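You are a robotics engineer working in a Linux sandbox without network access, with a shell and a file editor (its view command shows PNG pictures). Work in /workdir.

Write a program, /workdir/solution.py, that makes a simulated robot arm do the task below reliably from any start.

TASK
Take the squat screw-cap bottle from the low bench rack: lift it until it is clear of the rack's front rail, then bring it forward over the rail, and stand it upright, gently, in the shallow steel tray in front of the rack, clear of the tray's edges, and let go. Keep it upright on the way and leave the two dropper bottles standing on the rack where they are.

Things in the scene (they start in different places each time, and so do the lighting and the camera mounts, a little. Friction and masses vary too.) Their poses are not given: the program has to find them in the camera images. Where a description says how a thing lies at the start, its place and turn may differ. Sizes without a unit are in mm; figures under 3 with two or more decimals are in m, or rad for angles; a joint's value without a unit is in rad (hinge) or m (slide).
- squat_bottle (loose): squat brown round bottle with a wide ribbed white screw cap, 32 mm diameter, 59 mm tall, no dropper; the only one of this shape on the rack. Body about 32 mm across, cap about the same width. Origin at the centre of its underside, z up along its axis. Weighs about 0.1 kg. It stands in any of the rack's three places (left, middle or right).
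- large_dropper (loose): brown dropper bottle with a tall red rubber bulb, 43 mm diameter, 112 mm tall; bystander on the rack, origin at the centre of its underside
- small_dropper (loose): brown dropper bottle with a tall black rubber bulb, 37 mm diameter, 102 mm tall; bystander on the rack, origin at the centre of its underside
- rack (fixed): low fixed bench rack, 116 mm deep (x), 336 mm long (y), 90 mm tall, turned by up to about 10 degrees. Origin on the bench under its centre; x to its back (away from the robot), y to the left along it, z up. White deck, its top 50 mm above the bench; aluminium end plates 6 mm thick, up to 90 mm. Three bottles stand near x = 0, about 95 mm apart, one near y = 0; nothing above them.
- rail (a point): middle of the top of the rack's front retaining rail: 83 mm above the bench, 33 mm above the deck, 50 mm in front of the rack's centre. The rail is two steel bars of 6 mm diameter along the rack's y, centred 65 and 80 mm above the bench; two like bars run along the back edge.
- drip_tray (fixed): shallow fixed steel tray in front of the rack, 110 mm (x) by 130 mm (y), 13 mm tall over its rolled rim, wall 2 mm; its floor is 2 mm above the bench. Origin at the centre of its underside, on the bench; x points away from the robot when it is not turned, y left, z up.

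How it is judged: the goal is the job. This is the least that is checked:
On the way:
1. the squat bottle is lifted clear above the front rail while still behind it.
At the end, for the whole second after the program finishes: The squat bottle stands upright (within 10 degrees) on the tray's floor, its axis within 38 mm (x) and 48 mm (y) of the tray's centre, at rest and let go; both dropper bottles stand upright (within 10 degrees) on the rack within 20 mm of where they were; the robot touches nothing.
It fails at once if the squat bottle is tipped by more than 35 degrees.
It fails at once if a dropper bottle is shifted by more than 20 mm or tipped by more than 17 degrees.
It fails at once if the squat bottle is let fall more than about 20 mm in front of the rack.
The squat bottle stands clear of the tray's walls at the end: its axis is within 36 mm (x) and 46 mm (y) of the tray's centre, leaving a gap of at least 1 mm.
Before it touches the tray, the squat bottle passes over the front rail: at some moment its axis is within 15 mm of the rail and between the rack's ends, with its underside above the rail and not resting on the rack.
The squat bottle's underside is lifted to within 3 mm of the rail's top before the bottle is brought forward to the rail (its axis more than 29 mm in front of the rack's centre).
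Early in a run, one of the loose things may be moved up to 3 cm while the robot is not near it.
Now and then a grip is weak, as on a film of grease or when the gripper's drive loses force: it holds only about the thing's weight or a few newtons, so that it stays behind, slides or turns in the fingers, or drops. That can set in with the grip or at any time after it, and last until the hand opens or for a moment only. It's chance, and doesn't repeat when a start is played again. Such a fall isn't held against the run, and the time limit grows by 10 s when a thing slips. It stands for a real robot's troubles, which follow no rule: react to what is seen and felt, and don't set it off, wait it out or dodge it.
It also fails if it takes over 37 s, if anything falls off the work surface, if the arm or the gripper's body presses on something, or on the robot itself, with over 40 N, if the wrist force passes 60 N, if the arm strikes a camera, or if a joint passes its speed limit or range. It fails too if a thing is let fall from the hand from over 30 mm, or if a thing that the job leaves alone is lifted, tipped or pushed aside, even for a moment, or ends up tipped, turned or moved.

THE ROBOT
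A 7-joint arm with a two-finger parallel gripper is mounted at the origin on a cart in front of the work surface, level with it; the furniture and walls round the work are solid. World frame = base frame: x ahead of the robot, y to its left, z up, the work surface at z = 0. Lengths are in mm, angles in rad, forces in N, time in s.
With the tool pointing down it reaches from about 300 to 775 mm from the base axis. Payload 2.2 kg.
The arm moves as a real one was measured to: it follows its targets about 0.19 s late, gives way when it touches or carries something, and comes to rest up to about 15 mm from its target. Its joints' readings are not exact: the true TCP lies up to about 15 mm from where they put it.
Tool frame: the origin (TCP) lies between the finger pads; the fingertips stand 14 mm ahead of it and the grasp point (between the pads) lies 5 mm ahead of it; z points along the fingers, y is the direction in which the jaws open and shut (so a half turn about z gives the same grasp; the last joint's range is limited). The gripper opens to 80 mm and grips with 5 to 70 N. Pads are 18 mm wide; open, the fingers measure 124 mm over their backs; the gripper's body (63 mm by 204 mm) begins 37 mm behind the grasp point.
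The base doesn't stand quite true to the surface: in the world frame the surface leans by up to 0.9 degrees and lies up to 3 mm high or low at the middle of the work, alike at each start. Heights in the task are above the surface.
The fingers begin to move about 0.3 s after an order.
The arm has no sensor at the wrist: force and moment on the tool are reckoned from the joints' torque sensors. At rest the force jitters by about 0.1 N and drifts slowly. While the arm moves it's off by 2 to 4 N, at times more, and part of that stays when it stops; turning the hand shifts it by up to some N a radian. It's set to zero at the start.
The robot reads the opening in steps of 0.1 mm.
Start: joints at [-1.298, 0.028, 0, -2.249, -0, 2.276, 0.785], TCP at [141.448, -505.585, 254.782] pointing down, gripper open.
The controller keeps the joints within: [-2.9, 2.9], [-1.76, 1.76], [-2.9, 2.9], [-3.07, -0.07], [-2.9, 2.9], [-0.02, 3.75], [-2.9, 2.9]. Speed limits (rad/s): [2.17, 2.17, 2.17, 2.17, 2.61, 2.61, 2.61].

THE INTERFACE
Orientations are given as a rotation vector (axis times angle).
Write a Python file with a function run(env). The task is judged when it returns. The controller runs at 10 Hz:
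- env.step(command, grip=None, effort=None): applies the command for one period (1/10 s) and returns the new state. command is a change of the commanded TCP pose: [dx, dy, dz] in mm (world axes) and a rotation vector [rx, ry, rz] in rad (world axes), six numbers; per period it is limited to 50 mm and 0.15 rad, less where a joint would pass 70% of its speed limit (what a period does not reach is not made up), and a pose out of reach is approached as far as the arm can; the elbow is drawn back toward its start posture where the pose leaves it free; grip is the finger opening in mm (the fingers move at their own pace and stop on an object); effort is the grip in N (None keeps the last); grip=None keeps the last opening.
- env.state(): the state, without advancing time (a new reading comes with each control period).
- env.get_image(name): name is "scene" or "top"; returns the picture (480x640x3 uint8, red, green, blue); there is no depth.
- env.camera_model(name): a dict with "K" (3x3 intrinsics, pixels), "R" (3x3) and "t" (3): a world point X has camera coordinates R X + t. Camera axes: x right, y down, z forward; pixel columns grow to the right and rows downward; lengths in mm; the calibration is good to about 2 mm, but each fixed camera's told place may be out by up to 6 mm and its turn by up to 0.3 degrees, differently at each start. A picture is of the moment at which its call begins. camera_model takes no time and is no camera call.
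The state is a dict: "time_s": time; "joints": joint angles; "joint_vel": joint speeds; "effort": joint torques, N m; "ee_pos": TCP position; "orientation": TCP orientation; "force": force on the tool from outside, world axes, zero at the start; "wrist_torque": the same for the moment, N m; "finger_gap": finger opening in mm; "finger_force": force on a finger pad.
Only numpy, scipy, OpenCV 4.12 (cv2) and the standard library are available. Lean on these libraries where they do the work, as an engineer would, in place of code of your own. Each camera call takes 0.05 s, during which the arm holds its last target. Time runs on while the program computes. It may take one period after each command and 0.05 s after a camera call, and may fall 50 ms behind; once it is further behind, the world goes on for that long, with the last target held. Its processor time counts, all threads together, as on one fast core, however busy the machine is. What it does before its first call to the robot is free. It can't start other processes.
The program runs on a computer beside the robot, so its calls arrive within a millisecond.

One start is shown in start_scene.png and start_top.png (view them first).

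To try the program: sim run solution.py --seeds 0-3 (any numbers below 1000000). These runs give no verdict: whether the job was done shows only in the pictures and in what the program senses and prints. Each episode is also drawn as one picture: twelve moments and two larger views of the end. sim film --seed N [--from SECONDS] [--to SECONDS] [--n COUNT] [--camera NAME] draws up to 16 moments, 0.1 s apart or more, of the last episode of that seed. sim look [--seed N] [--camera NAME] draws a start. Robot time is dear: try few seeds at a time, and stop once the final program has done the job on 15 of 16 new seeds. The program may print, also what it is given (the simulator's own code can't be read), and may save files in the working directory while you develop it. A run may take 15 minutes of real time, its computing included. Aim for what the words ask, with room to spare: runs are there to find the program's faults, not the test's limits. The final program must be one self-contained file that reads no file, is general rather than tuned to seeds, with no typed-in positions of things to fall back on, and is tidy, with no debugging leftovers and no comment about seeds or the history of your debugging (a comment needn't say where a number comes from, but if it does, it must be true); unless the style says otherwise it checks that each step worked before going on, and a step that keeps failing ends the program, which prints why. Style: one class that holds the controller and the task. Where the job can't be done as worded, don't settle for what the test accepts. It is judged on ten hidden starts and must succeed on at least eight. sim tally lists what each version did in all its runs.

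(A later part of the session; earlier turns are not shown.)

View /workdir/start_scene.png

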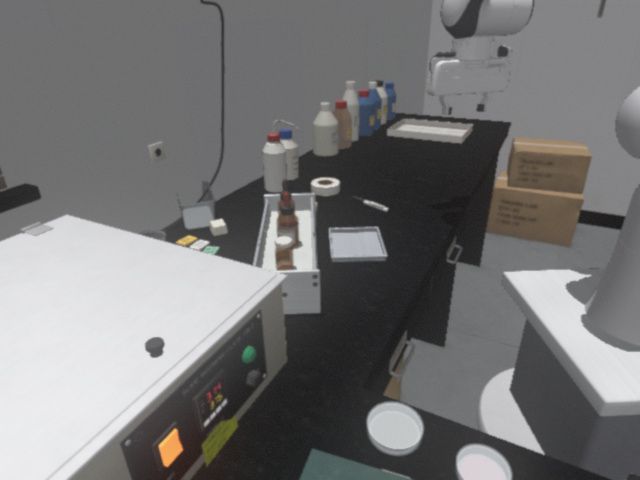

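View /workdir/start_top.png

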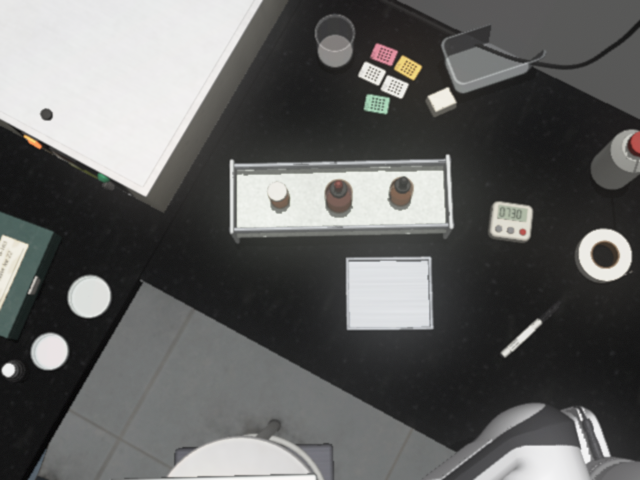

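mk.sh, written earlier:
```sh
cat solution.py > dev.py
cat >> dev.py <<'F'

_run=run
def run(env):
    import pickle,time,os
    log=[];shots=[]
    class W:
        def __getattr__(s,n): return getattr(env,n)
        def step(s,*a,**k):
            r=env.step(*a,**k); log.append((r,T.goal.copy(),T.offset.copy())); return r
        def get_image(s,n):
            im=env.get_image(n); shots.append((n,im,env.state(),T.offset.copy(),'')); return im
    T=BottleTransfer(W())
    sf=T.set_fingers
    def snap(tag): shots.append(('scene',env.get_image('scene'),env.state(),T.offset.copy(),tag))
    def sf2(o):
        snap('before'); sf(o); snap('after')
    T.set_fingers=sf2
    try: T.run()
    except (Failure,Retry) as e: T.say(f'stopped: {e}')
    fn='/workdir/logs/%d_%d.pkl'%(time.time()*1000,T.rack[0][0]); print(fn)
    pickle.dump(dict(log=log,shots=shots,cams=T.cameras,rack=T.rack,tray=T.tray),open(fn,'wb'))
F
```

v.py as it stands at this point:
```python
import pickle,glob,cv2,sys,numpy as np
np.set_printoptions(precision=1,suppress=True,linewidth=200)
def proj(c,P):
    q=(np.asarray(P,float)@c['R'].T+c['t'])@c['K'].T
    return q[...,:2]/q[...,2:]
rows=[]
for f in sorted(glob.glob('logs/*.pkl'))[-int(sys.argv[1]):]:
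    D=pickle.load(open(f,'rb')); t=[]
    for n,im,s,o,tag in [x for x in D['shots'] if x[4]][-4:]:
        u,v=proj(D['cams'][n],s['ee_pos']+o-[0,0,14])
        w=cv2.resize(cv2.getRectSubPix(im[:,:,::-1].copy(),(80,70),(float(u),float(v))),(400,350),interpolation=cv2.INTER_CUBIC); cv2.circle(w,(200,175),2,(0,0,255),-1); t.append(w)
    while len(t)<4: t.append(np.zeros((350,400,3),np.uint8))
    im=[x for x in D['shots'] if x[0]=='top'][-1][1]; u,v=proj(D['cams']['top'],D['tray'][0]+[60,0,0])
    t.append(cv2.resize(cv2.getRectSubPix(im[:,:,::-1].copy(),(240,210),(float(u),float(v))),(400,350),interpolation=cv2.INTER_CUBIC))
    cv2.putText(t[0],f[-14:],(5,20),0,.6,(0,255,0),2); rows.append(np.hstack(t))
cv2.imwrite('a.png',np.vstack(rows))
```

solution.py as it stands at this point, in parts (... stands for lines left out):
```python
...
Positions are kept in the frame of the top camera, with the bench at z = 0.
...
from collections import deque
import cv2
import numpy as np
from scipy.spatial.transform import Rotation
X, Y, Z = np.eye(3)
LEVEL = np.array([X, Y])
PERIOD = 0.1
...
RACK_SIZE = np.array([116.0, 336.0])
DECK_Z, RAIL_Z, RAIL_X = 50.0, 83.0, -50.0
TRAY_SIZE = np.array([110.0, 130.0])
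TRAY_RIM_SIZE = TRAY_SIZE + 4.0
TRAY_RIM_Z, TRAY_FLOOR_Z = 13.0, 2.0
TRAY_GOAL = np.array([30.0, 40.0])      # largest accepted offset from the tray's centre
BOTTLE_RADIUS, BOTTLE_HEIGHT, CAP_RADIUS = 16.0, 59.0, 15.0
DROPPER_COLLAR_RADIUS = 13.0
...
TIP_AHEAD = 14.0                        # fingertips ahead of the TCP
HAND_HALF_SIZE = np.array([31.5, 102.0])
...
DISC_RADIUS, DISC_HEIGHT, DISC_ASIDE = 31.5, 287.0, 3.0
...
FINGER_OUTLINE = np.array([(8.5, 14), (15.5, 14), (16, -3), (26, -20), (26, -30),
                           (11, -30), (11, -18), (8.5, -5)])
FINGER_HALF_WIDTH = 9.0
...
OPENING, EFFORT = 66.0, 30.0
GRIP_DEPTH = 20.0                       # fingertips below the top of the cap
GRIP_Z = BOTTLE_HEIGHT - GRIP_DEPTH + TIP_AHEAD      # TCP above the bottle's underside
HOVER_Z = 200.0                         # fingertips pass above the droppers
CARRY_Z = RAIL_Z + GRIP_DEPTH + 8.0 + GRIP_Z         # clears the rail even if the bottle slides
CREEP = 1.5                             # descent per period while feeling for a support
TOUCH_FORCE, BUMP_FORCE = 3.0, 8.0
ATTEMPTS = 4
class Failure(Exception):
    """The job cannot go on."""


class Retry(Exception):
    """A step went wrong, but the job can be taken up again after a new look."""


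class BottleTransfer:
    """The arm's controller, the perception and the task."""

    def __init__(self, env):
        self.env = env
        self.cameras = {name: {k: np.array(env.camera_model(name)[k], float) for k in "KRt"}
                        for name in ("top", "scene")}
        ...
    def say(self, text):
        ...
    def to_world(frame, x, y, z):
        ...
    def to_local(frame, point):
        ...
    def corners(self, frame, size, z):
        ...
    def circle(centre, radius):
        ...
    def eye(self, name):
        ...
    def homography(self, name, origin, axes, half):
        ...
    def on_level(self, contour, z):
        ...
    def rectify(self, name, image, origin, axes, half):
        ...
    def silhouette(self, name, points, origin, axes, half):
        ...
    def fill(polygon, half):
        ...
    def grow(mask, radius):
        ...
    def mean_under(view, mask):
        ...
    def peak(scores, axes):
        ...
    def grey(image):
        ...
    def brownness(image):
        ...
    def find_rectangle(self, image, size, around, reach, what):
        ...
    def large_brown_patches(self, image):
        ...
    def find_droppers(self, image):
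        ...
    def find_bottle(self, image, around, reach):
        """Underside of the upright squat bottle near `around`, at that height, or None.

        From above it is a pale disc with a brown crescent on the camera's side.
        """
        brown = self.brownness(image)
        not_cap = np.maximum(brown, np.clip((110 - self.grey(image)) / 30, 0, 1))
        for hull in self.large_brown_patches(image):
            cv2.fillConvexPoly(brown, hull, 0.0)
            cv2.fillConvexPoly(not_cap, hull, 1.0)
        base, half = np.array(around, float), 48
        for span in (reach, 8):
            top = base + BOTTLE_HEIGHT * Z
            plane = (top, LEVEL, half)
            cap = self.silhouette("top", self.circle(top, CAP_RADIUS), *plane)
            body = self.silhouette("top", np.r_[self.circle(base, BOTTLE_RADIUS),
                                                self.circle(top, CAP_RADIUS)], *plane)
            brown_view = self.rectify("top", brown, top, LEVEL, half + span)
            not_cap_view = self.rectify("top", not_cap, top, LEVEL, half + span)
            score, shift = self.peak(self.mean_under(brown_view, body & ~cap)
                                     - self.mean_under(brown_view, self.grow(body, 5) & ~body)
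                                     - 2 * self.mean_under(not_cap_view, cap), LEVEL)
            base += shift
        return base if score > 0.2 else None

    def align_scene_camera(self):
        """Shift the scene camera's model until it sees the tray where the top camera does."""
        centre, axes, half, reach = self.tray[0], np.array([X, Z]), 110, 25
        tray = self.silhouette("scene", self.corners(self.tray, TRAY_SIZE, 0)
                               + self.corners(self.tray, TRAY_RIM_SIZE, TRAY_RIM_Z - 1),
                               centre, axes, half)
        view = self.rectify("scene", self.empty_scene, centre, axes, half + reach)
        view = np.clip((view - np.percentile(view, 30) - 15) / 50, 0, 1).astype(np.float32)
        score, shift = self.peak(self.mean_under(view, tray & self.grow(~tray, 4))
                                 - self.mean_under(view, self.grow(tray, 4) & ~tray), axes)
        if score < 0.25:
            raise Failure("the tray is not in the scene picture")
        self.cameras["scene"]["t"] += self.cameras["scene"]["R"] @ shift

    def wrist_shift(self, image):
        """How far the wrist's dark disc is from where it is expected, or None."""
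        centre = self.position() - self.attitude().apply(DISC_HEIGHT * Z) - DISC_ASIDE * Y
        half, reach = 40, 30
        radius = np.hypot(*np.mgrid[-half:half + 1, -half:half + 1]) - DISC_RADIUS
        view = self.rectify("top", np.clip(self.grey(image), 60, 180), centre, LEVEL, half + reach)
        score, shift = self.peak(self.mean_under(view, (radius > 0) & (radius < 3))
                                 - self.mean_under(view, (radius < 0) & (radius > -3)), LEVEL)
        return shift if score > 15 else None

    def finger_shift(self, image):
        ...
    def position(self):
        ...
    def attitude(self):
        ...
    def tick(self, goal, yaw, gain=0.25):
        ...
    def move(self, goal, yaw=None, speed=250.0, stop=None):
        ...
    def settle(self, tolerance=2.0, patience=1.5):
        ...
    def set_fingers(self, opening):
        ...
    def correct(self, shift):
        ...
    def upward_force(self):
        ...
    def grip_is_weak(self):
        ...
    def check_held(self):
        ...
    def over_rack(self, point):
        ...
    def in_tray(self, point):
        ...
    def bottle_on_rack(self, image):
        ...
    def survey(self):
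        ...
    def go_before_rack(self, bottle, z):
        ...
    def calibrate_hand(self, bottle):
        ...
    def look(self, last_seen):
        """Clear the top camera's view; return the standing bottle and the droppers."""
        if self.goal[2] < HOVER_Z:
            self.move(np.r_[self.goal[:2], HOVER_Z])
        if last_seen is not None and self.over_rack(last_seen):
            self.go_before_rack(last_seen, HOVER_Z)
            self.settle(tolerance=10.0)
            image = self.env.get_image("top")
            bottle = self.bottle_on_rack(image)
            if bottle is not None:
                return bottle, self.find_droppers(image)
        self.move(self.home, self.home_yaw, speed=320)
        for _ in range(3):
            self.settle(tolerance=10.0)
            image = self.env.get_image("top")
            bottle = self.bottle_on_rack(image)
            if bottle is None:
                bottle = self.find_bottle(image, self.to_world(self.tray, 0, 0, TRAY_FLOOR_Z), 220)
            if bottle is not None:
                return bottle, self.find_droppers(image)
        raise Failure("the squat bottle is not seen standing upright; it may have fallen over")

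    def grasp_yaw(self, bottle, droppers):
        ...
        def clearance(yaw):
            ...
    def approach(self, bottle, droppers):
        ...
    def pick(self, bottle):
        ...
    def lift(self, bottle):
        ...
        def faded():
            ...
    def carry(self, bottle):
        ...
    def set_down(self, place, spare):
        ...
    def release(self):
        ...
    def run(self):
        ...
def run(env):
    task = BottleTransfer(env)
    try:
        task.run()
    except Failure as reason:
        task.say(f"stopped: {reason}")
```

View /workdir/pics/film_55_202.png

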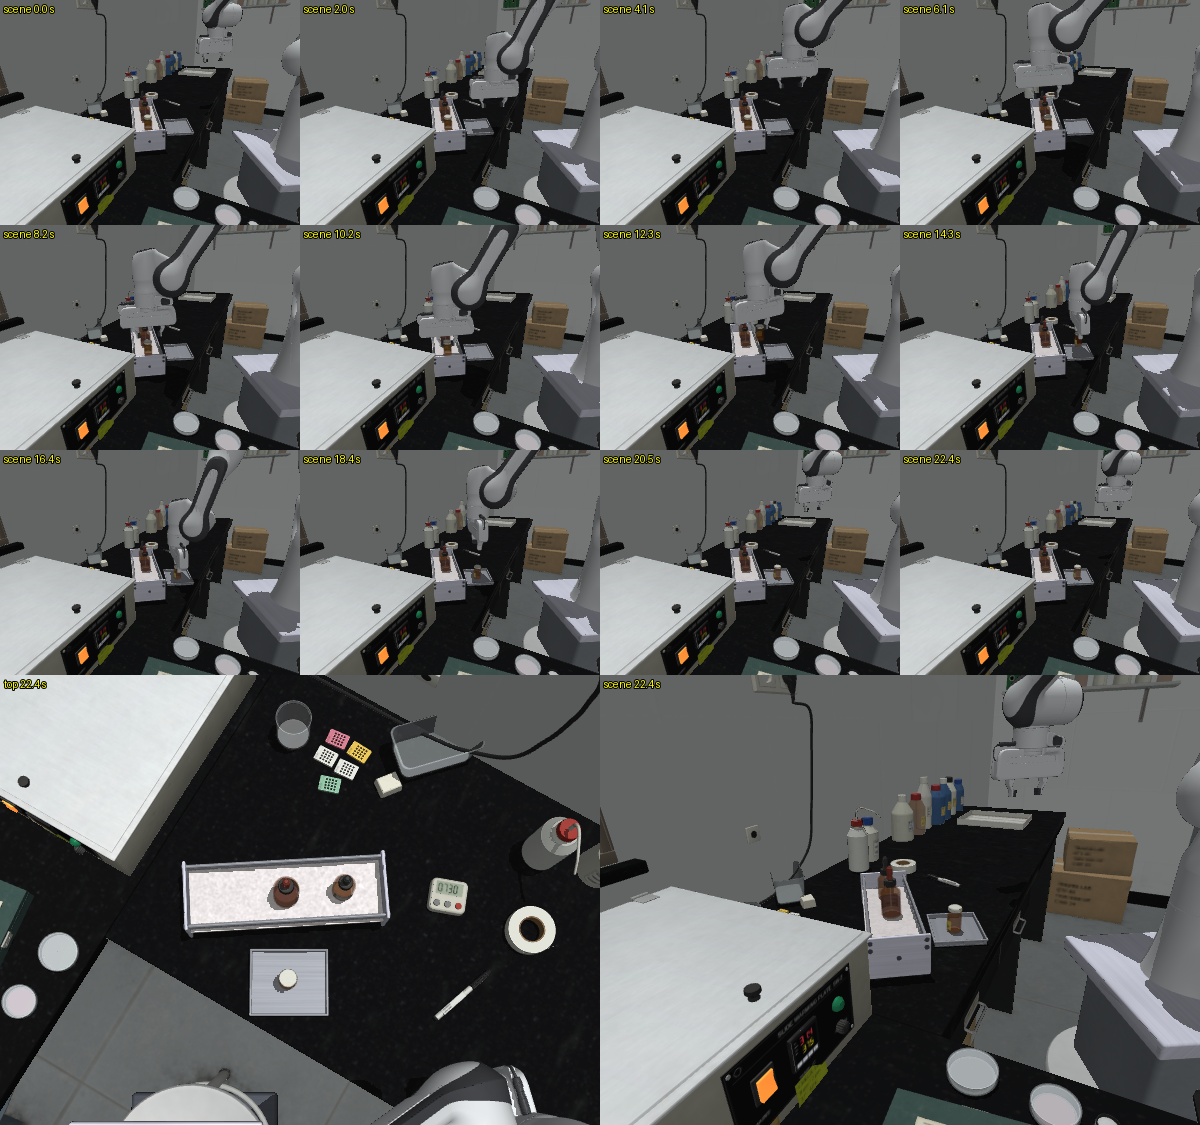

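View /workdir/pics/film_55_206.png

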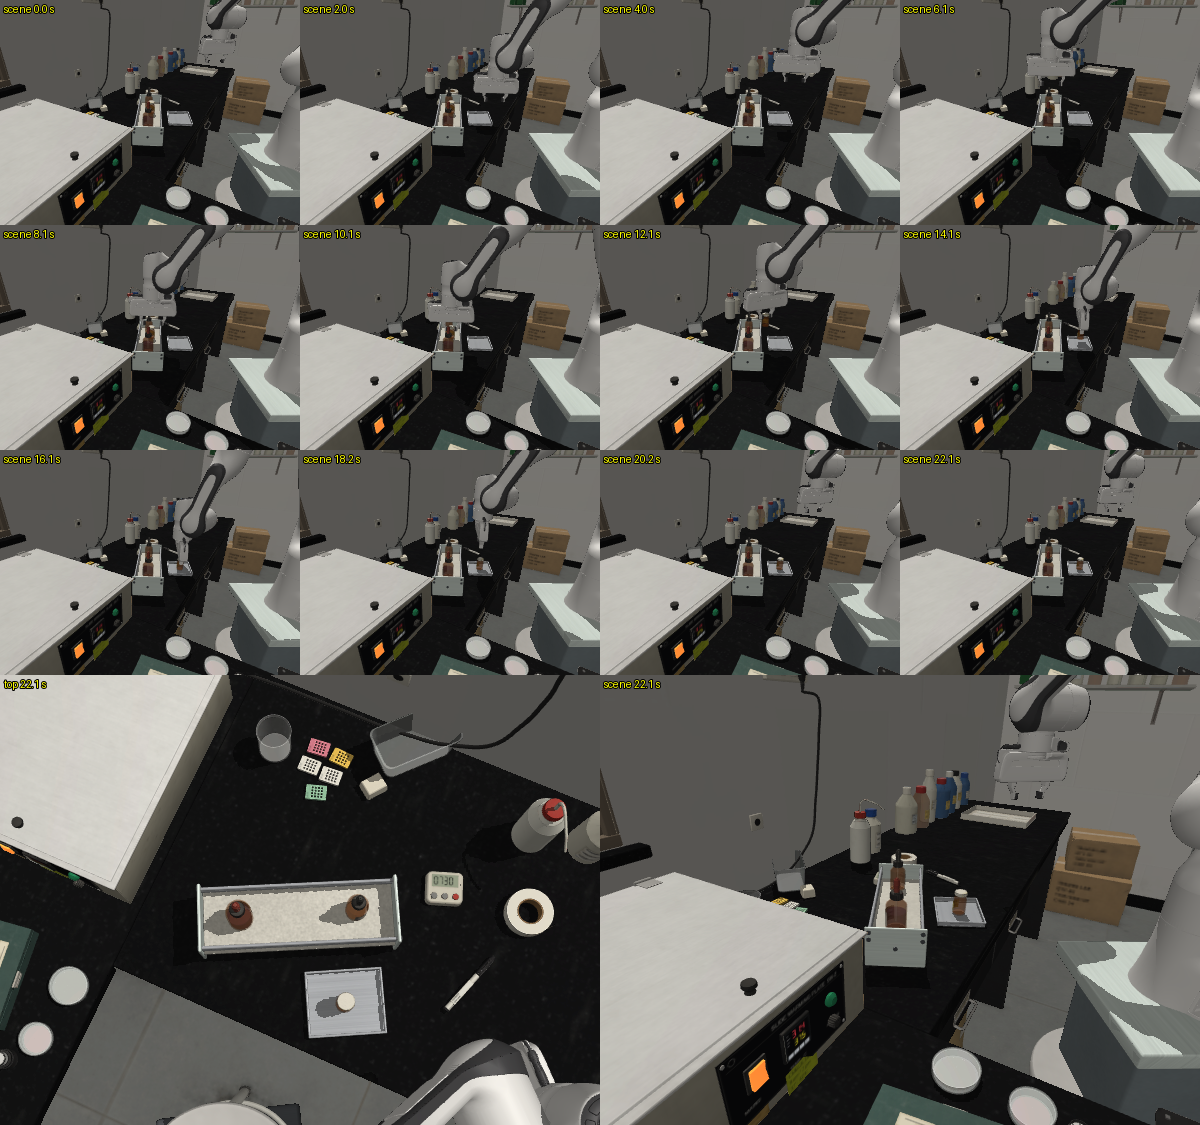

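```bash
cd /workdir; sed -i 's/^    fn=/    snap("")\n    fn=/' mk.sh; sh mk.sh; sim run dev.py --seeds 202 | grep pkl; sim run dev.py --seeds 206 | grep pkl; cat > off4.py <<'E'
import pickle,glob,cv2,sys,numpy as np
np.set_printoptions(precision=1,suppress=True,linewidth=200)
src=open('solution.py').read().replace("        return base if score","        self.sc=score\n        return base if score")
S={}; exec(src,S)
T=S['BottleTransfer'].__new__(S['BottleTransfer']); I=[]
for f in sorted(glob.glob('logs/*.pkl')):
    D=pickle.load(open(f,'rb')); T.cameras=D['cams']; T.rack=D['rack']; T.tray=D['tray']; tops=[x[1] for x in D['shots'] if x[0]=='top']
    T.bottle_on_rack(tops[0]); s0=T.sc
    T.find_bottle(tops[0],T.to_world(T.tray,0,0,2),60); s1=T.sc
    b=T.find_bottle(tops[-1],T.to_world(T.tray,0,0,2),220)
    print(f[-12:],'rack',round(s0,2),'empty tray',round(s1,2),'tray',round(T.sc,2),b if b is None else T.to_local(T.tray,b))
    I.append(cv2.resize(T.rectify('top',tops[-1],T.tray[0]+[0,0,61],S['LEVEL'],35),(280,280))[:,:,::-1])
cv2.imwrite('a.png',np.hstack(I[-5:]))
E
python3 off4.py
```

View /workdir/a.png

```text
    /workdir/logs/1799219025543_524.pkl
    /workdir/logs/1799219063877_493.pkl
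9308_624.pkl rack 0.65 empty tray 0.0 tray 0.44 [0.7 5.3 2. ]
4031_570.pkl rack 0.69 empty tray 0.0 tray 0.63 [-3.1  6.6  2. ]
7015_523.pkl rack 0.67 empty tray 0.0 tray 0.46 [ 6.2 10.3  2. ]
2545_570.pkl rack 0.69 empty tray 0.0 tray 0.48 [3.3 4.6 2. ]
3372_559.pkl rack 0.52 empty tray 0.0 tray 0.3 [0.9 2.  2. ]
7360_502.pkl rack 0.58 empty tray 0.0 tray 0.49 [1.4 5.2 2. ]
3986_589.pkl rack 0.67 empty tray 0.0 tray 0.48 [3.6 6.3 2. ]
7056_568.pkl rack 0.5 empty tray 0.0 tray 0.48 [1.9 3.  2. ]
7703_590.pkl rack 0.57 empty tray 0.0 tray 0.51 [5.6 2.9 2. ]
6384_549.pkl rack 0.72 empty tray 0.0 tray 0.35 [3.8 4.5 2. ]
6321_580.pkl rack 0.68 empty tray 0.0 tray 0.49 [3.6 6.3 2. ]
1343_637.pkl rack 0.66 empty tray 0.0 tray 0.45 [-0.3  4.   2. ]
1729_524.pkl rack 0.72 empty tray 0.0 tray 0.58 [-4.5  2.1  2. ]
2496_526.pkl rack 0.59 empty tray 0.0 tray 0.4 [1.1 1.9 2. ]
4241_612.pkl rack 0.55 empty tray 0.0 tray 0.26 [-0.1  4.   2. ]
2214_510.pkl rack 0.53 empty tray 0.0 tray 0.57 [4.5 2.2 2. ]
0050_607.pkl rack 0.62 empty tray 0.0 tray 0.5 [-0.3  3.   2. ]
0495_537.pkl rack 0.51 empty tray 0.0 tray 0.44 [5.  0.9 2. ]
7527_510.pkl rack 0.53 empty tray 0.0 tray 0.6 [4.5 2.2 2. ]
1470_624.pkl rack 0.68 empty tray 0.0 tray 0.65 [-5.3  2.5  2. ]
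5543_524.pkl rack 0.6 empty tray 0.0 tray 0.18 None
3877_493.pkl rack 0.62 empty tray 0.0 tray 0.07 None
[ WARN:0@1.351] global loadsave.cpp:1063 imwrite_ Unsupported depth image for selected encoder is fallbacked to CV_8U.
```

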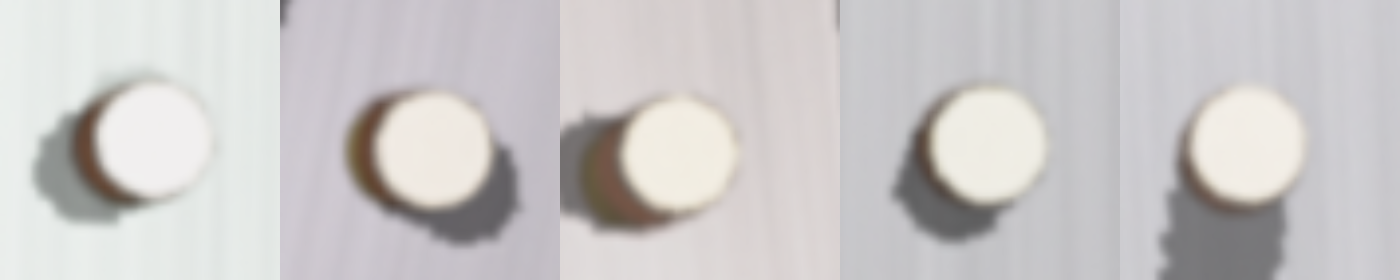

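```bash
cd /workdir; python3 - <<'E'
s=open('solution.py').read()
def rep(a,b,n=1):
    global s
    assert s.count(a)==n,(a,s.count(a))
    s=s.replace(a,b)
rep('''    def align_scene_camera''','''    def find_disc(self, grey, centre, radius, reach):
        """Contrast and shift of the best bright-inside circle near `centre` in the top picture."""
        half = int(radius) + 5
        outward = np.hypot(*np.mgrid[-half:half + 1, -half:half + 1]) - radius
        view = self.rectify("top", grey, centre, LEVEL, half + reach)
        return self.peak(self.mean_under(view, (outward < 0) & (outward > -3))
                         - self.mean_under(view, (outward > 0) & (outward < 3)), LEVEL)

    def find_bottle_in_tray(self, top, scene):
        """As find_bottle, for a bottle so nearly under the top camera that it shows no crescent.

        The round cap is sought from above and the upright body confirmed from the side.
        """
        base = self.to_world(self.tray, 0, 0, TRAY_FLOOR_Z)
        contrast, shift = self.find_disc(self.grey(top), base + BOTTLE_HEIGHT * Z, CAP_RADIUS, 40)
        base += shift
        plane = (base, np.array([X, Z]), 70)
        body = self.silhouette("scene", np.r_[self.circle(base, BOTTLE_RADIUS - 3), self.circle(
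            base + 0.6 * BOTTLE_HEIGHT * Z, BOTTLE_RADIUS - 3)], *plane)
        brown = self.rectify("scene", self.brownness(scene), *plane)[body].mean()
        return base if contrast > 12 and brown > 0.7 else None

    def align_scene_camera''')
a=s.index("        half, reach = 40, 30"); b=s.index("        return shift if score > 15")
s=s[:a]+"        score, shift = self.find_disc(-np.clip(self.grey(image), 60, 180), centre, DISC_RADIUS, 30)\n"+s[b:]
rep('''TRAY_FLOOR_Z), 220)
''','''TRAY_FLOOR_Z), 220)
            if bottle is None:
                bottle = self.find_bottle_in_tray(image, self.env.get_image("scene"))
''')
open('solution.py','w').write(s)
E
cat > off5.py <<'E'
import pickle,glob,cv2,sys,numpy as np,old
np.set_printoptions(precision=1,suppress=True,linewidth=200)
src=open('solution.py').read().replace("        return base if contrast","        self.sc=(round(contrast),round(float(brown),2))\n        return base if contrast")
S={}; exec(src,S)
T=S['BottleTransfer'].__new__(S['BottleTransfer']); O=old.BottleTransfer.__new__(old.BottleTransfer)
for f in sorted(glob.glob('logs/*.pkl'))[-10:]:
    D=pickle.load(open(f,'rb')); O.cameras=T.cameras=D['cams']; T.rack=D['rack']; T.tray=D['tray']; tops=[x for x in D['shots'] if x[0]=='top']; sc=[x[1] for x in D['shots'] if x[0]=='scene']
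    T.find_bottle_in_tray(tops[0][1],sc[0]); e=T.sc
    b=T.find_bottle_in_tray(tops[-1][1],sc[-1])
    O.state=T.state=tops[1][2]; O.offset=T.offset=tops[1][3]
    print(f[-12:],'empty',e,'full',T.sc,b if b is None else T.to_local(T.tray,b),T.wrist_shift(tops[1][1])-O.wrist_shift(tops[1][1]))
E
python3 off5.py
```

```text
1729_524.pkl empty (26, 0.0) full (48, 0.38) None [0. 0. 0.]
2496_526.pkl empty (27, 0.0) full (40, 0.67) None [0. 0. 0.]
4241_612.pkl empty (19, 0.0) full (42, 0.43) None [0. 0. 0.]
2214_510.pkl empty (22, 0.0) full (74, 0.61) None [0. 0. 0.]
0050_607.pkl empty (23, 0.0) full (36, 0.39) None [0. 0. 0.]
0495_537.pkl empty (25, 0.0) full (44, 0.93) [ 4.  -0.1  2. ] [0. 0. 0.]
7527_510.pkl empty (22, 0.0) full (73, 0.61) None [0. 0. 0.]
1470_624.pkl empty (17, 0.01) full (43, 0.56) None [0. 0. 0.]
5543_524.pkl empty (21, 0.0) full (57, 0.94) [2. 1. 2.] [0. 0. 0.]
3877_493.pkl empty (27, 0.0) full (49, 0.9) [-3.   0.9  2. ] [0. 0. 0.]
```

```bash
cd /workdir; sed -i 's/CAP_RADIUS, 40)/CAP_RADIUS, 32)/' solution.py; python3 off5.py | tail -2; sim run solution.py --seeds 300-307 | grep -v -e "printed" -e drawn
```

```text
5543_524.pkl empty (10, 0.0) full (57, 0.94) [2. 1. 2.] [0. 0. 0.]
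3877_493.pkl empty (11, 0.0) full (49, 0.9) [-3.   0.9  2. ] [0. 0. 0.]
seed 300: ran (22.35 s)
  peaks (forces smoothed over 0.04 s; joint_speed as a share of its limit): {'wrist_N': 3.07, 'joint_speed': 0.52}
      2.7 s  hand seen [-5.   3.4 -7. ] from its reported place
      4.1 s  bottle at [ 498. -127.   50.]
     10.3 s  gripped 28.8 mm with 30 N
     17.0 s  set down -2.8 mm from the expected height, support felt
     21.0 s  done: the bottle stands [-0.  3.] from the tray's centre
seed 301: ran (22.05 s)
  peaks (forces smoothed over 0.04 s; joint_speed as a share of its limit): {'wrist_N': 3.98, 'joint_speed': 0.56}
      2.7 s  hand seen [-6.  -3.9 -9. ] from its reported place
      4.2 s  bottle at [ 490. -193.   50.]
     10.1 s  gripped 29.2 mm with 28 N
     16.6 s  set down -2.4 mm from the expected height, support felt
     20.7 s  done: the bottle stands [2. 1.] from the tray's centre
seed 302: ran (23.05 s)
  peaks (forces smoothed over 0.04 s; joint_speed as a share of its limit): {'wrist_N': 3.39, 'joint_speed': 0.46}
      3.3 s  hand seen [ 4.  3. -7.] from its reported place
      4.7 s  bottle at [ 610. -328.   50.]
     10.6 s  gripped 28.9 mm with 30 N
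     17.3 s  set down -1.4 mm from the expected height, support felt
     21.7 s  done: the bottle stands [-7. -1.] from the tray's centre
seed 303: ran (21.85 s)
  peaks (forces smoothed over 0.04 s; joint_speed as a share of its limit): {'wrist_N': 3.39, 'joint_speed': 0.52}
      2.8 s  hand seen [ 3.   2.8 -7. ] from its reported place
      4.1 s  bottle at [ 497. -229.   50.]
     10.0 s  gripped 28.8 mm with 28 N
     16.4 s  set down -2.2 mm from the expected height, support felt
     20.5 s  done: the bottle stands [2. 0.] from the tray's centre
seed 304: ran (22.55 s)
  peaks (forces smoothed over 0.04 s; joint_speed as a share of its limit): {'wrist_N': 4.32, 'joint_speed': 0.47}
      2.7 s  hand seen [ -5.    9.7 -10. ] from its reported place
      4.4 s  bottle at [ 547. -252.   50.]
     10.2 s  gripped 29.1 mm with 30 N
     16.8 s  set down -1.6 mm from the expected height, support felt
     21.2 s  done: the bottle stands [-1.  5.] from the tray's centre
seed 305: ran (23.35 s)
  peaks (forces smoothed over 0.04 s; joint_speed as a share of its limit): {'wrist_N': 4.16, 'joint_speed': 0.47}
      3.3 s  hand seen [-2. 11. -8.] from its reported place
      5.0 s  bottle at [ 592. -301.   50.]
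     10.9 s  gripped 28.8 mm with 29 N
     17.7 s  set down -1.4 mm from the expected height, support felt
     22.0 s  done: the bottle stands [-2.  2.] from the tray's centre
seed 306: ran (26.1 s)
  peaks (forces smoothed over 0.04 s; joint_speed as a share of its limit): {'wrist_N': 3.5, 'joint_speed': 0.53}
      2.8 s  hand seen [ -1.    4.9 -10. ] from its reported place
      4.3 s  bottle at [ 491. -169.   50.]
     10.1 s  gripped 28.5 mm with 29 N
     10.2 s  the lift did not succeed; putting the bottle back
     10.7 s  set down -1.3 mm from the expected height, support not felt
     14.2 s  gripped 28.4 mm with 30 N
     20.5 s  set down -1.7 mm from the expected height, support felt
     24.7 s  done: the bottle stands [2. 2.] from the tray's centre
seed 307: ran (22.3 s)
  peaks (forces smoothed over 0.04 s; joint_speed as a share of its limit): {'wrist_N': 3.59, 'joint_speed': 0.49}
      2.7 s  hand seen [ 1.  12.1 -9. ] from its reported place
      4.3 s  bottle at [ 533. -319.   50.]
     10.1 s  gripped 28.7 mm with 28 N
     16.7 s  set down -1.0 mm from the expected height, support felt
     20.9 s  done: the bottle stands [-3.  7.] from the tray's centre
8 run
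```

```bash
cd /workdir; sim run solution.py --seeds 308-315 | grep -v -e "printed" -e drawn; sim tally | tail -8; python3 - <<'E'
import cv2,glob,numpy as np
I=[]
for s in range(300,316):
    im=cv2.imread(glob.glob(f'pics/film_*_{s}.png')[-1]); a=np.hstack([im[780:1060,150:440],im[820:1020,800:1020].repeat(1,0)[:200].copy() if False else cv2.resize(im[830:1010,830:1010],(210,280))]); cv2.putText(a,str(s),(4,18),0,.6,(0,255,0),2); I.append(a)
cv2.imwrite('a.png',np.vstack([np.hstack(I[i:i+4]) for i in range(0,16,4)]))
E
```

View /workdir/a.png

```text
seed 308: ran (22.65 s)
  peaks (forces smoothed over 0.04 s; joint_speed as a share of its limit): {'wrist_N': 3.58, 'joint_speed': 0.47}
      3.0 s  hand seen [-8.  1. -9.] from its reported place
      4.5 s  bottle at [ 573. -154.   50.]
     10.4 s  gripped 29.2 mm with 30 N
     16.8 s  set down -2.3 mm from the expected height, support felt
     21.3 s  done: the bottle stands [-0.  2.] from the tray's centre
seed 309: ran (22.45 s)
  peaks (forces smoothed over 0.04 s; joint_speed as a share of its limit): {'wrist_N': 3.46, 'joint_speed': 0.47}
      2.8 s  hand seen [ 7.   0.3 -7. ] from its reported place
      4.2 s  bottle at [ 586. -254.   50.]
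     10.1 s  gripped 29.4 mm with 30 N
     16.8 s  set down -1.9 mm from the expected height, support felt
     21.1 s  done: the bottle stands [-2.  4.] from the tray's centre
seed 310: ran (22.95 s)
  peaks (forces smoothed over 0.04 s; joint_speed as a share of its limit): {'wrist_N': 2.9, 'joint_speed': 0.47}
      3.3 s  hand seen [-2.   4.9 -7. ] from its reported place
      4.7 s  bottle at [ 615. -291.   50.]
     10.6 s  gripped 29.5 mm with 30 N
     17.3 s  set down -1.6 mm from the expected height, support felt
     21.6 s  done: the bottle stands [-5.  1.] from the tray's centre
seed 311: ran (22.45 s)
  peaks (forces smoothed over 0.04 s; joint_speed as a share of its limit): {'wrist_N': 3.22, 'joint_speed': 0.53}
      2.9 s  hand seen [ 3.   5.2 -8. ] from its reported place
      4.4 s  bottle at [ 582. -167.   50.]
     10.3 s  gripped 28.5 mm with 29 N
     16.8 s  set down -2.1 mm from the expected height, support felt
     21.1 s  done: the bottle stands [6. 5.] from the tray's centre
seed 312: ran (22.25 s)
  peaks (forces smoothed over 0.04 s; joint_speed as a share of its limit): {'wrist_N': 3.39, 'joint_speed': 0.45}
      2.7 s  hand seen [-9.9  2.6 -7. ] from its reported place
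      4.1 s  bottle at [ 562. -291.   50.]
     10.0 s  gripped 28.9 mm with 30 N
     16.5 s  set down -1.3 mm from the expected height, support felt
     20.9 s  done: the bottle stands [-3.  1.] from the tray's centre
seed 313: ran (22.45 s)
  peaks (forces smoothed over 0.04 s; joint_speed as a share of its limit): {'wrist_N': 3.11, 'joint_speed': 0.47}
      2.9 s  hand seen [-1. 10. -9.] from its reported place
      4.4 s  bottle at [ 581. -196.   50.]
     10.3 s  gripped 28.9 mm with 29 N
     16.7 s  set down -2.0 mm from the expected height, support felt
     21.1 s  done: the bottle stands [2. 6.] from the tray's centre
seed 314: ran (22.75 s)
  peaks (forces smoothed over 0.04 s; joint_speed as a share of its limit): {'wrist_N': 2.85, 'joint_speed': 0.52}
      3.1 s  hand seen [-7.   1.8 -8. ] from its reported place
      4.6 s  bottle at [ 610. -113.   50.]
     10.5 s  gripped 29.8 mm with 30 N
     17.0 s  set down -2.5 mm from the expected height, support felt
     21.4 s  done: the bottle stands [5. 2.] from the tray's centre
seed 315: ran (22.35 s)
  peaks (forces smoothed over 0.04 s; joint_speed as a share of its limit): {'wrist_N': 2.71, 'joint_speed': 0.5}
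      2.7 s  hand seen [-8.  -0.7 -8. ] from its reported place
      4.2 s  bottle at [ 558. -147.   50.]
     10.2 s  gripped 29.2 mm with 30 N
     16.9 s  set down -2.3 mm from the expected height, support felt
     21.0 s  done: the bottle stands [2. 2.] from the tray's centre
8 run
version 9, inj_droprack.py: 1 runs, on seeds 15; peak wrist force 4 N, highest fall 35 mm, largest shift of a thing to be left alone 0 mm
version 10, inj_droptray.py: 1 runs, on seeds 16; peak wrist force 2 N, highest fall 45 mm, largest shift of a thing to be left alone 0 mm
version 11, inj_drive.py: 1 runs, on seeds 14; peak wrist force 5 N, highest fall 0 mm, largest shift of a thing to be left alone 0 mm
version 12, inj_drive.py: 1 runs, on seeds 17; peak wrist force 3 N, highest fall 0 mm, largest shift of a thing to be left alone 0 mm
version 13, solution.py: 8 runs, on seeds 100-107; peak wrist force 4 N, highest fall 0 mm, largest shift of a thing to be left alone 0 mm
version 14, solution.py: 8 runs, on seeds 200-207; peak wrist force 4 N, highest fall 0 mm, largest shift of a thing to be left alone 0 mm
version 15, dev.py: 2 runs, on seeds 202,206; peak wrist force 5 N, highest fall 0 mm, largest shift of a thing to be left alone 0 mm
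version 16, solution.py as it stands: 16 runs, on seeds 300-315; peak wrist force 4 N, highest fall 0 mm, largest shift of a thing to be left alone 0 mm
```

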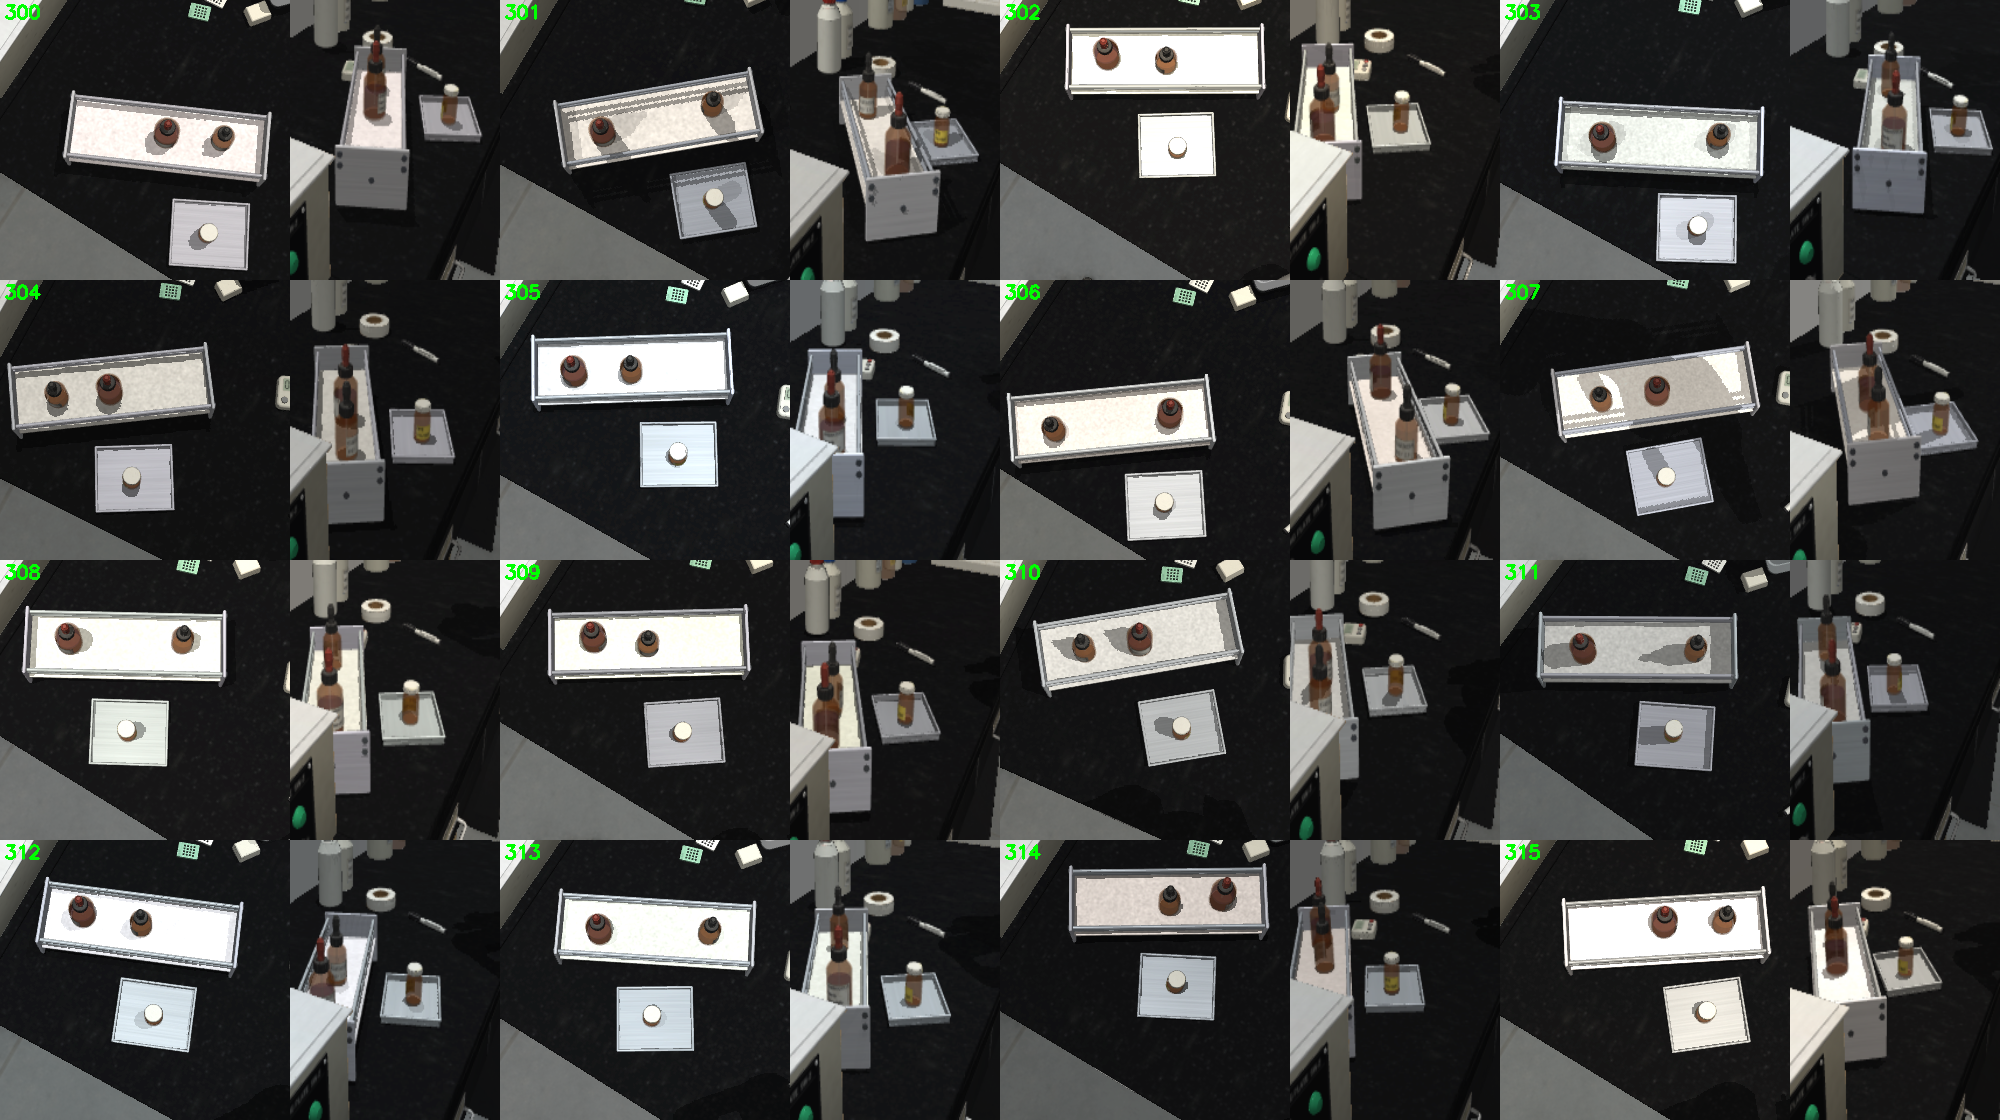

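```bash
cd /workdir; sim tally | head -9; grep -nE "self\.sc\b|self\.score|seed|pickle|open\(" solution.py; wc -l solution.py; rm -rf inj*.py dev.py old.py off*.py ex.py grab.py m.py p.py v.py l.py mk.sh cams.pkl a.png b.png c.png d e logs __pycache__; ls
```

```text
versions 1-4: 21 runs
version 5, dev.py: 8 runs, on seeds 1-8; peak wrist force 4 N, highest fall 0 mm, largest shift of a thing to be left alone 0 mm
version 6, dev.py: 4 runs, on seeds 9-12; peak wrist force 5 N, highest fall 0 mm, largest shift of a thing to be left alone 0 mm
version 7, inj_stay.py: 1 runs, on seeds 13; peak wrist force 5 N, highest fall 0 mm, largest shift of a thing to be left alone 0 mm
version 8, inj_drive.py: 1 runs, on seeds 14; peak wrist force 3 N, highest fall 1 mm, largest shift of a thing to be left alone 0 mm
version 9, inj_droprack.py: 1 runs, on seeds 15; peak wrist force 4 N, highest fall 35 mm, largest shift of a thing to be left alone 0 mm
version 10, inj_droptray.py: 1 runs, on seeds 16; peak wrist force 2 N, highest fall 45 mm, largest shift of a thing to be left alone 0 mm
version 11, inj_drive.py: 1 runs, on seeds 14; peak wrist force 5 N, highest fall 0 mm, largest shift of a thing to be left alone 0 mm
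version 12, inj_drive.py: 1 runs, on seeds 17; peak wrist force 3 N, highest fall 0 mm, largest shift of a thing to be left alone 0 mm
566 solution.py
pics
solution.py
start_scene.png
start_top.png
```

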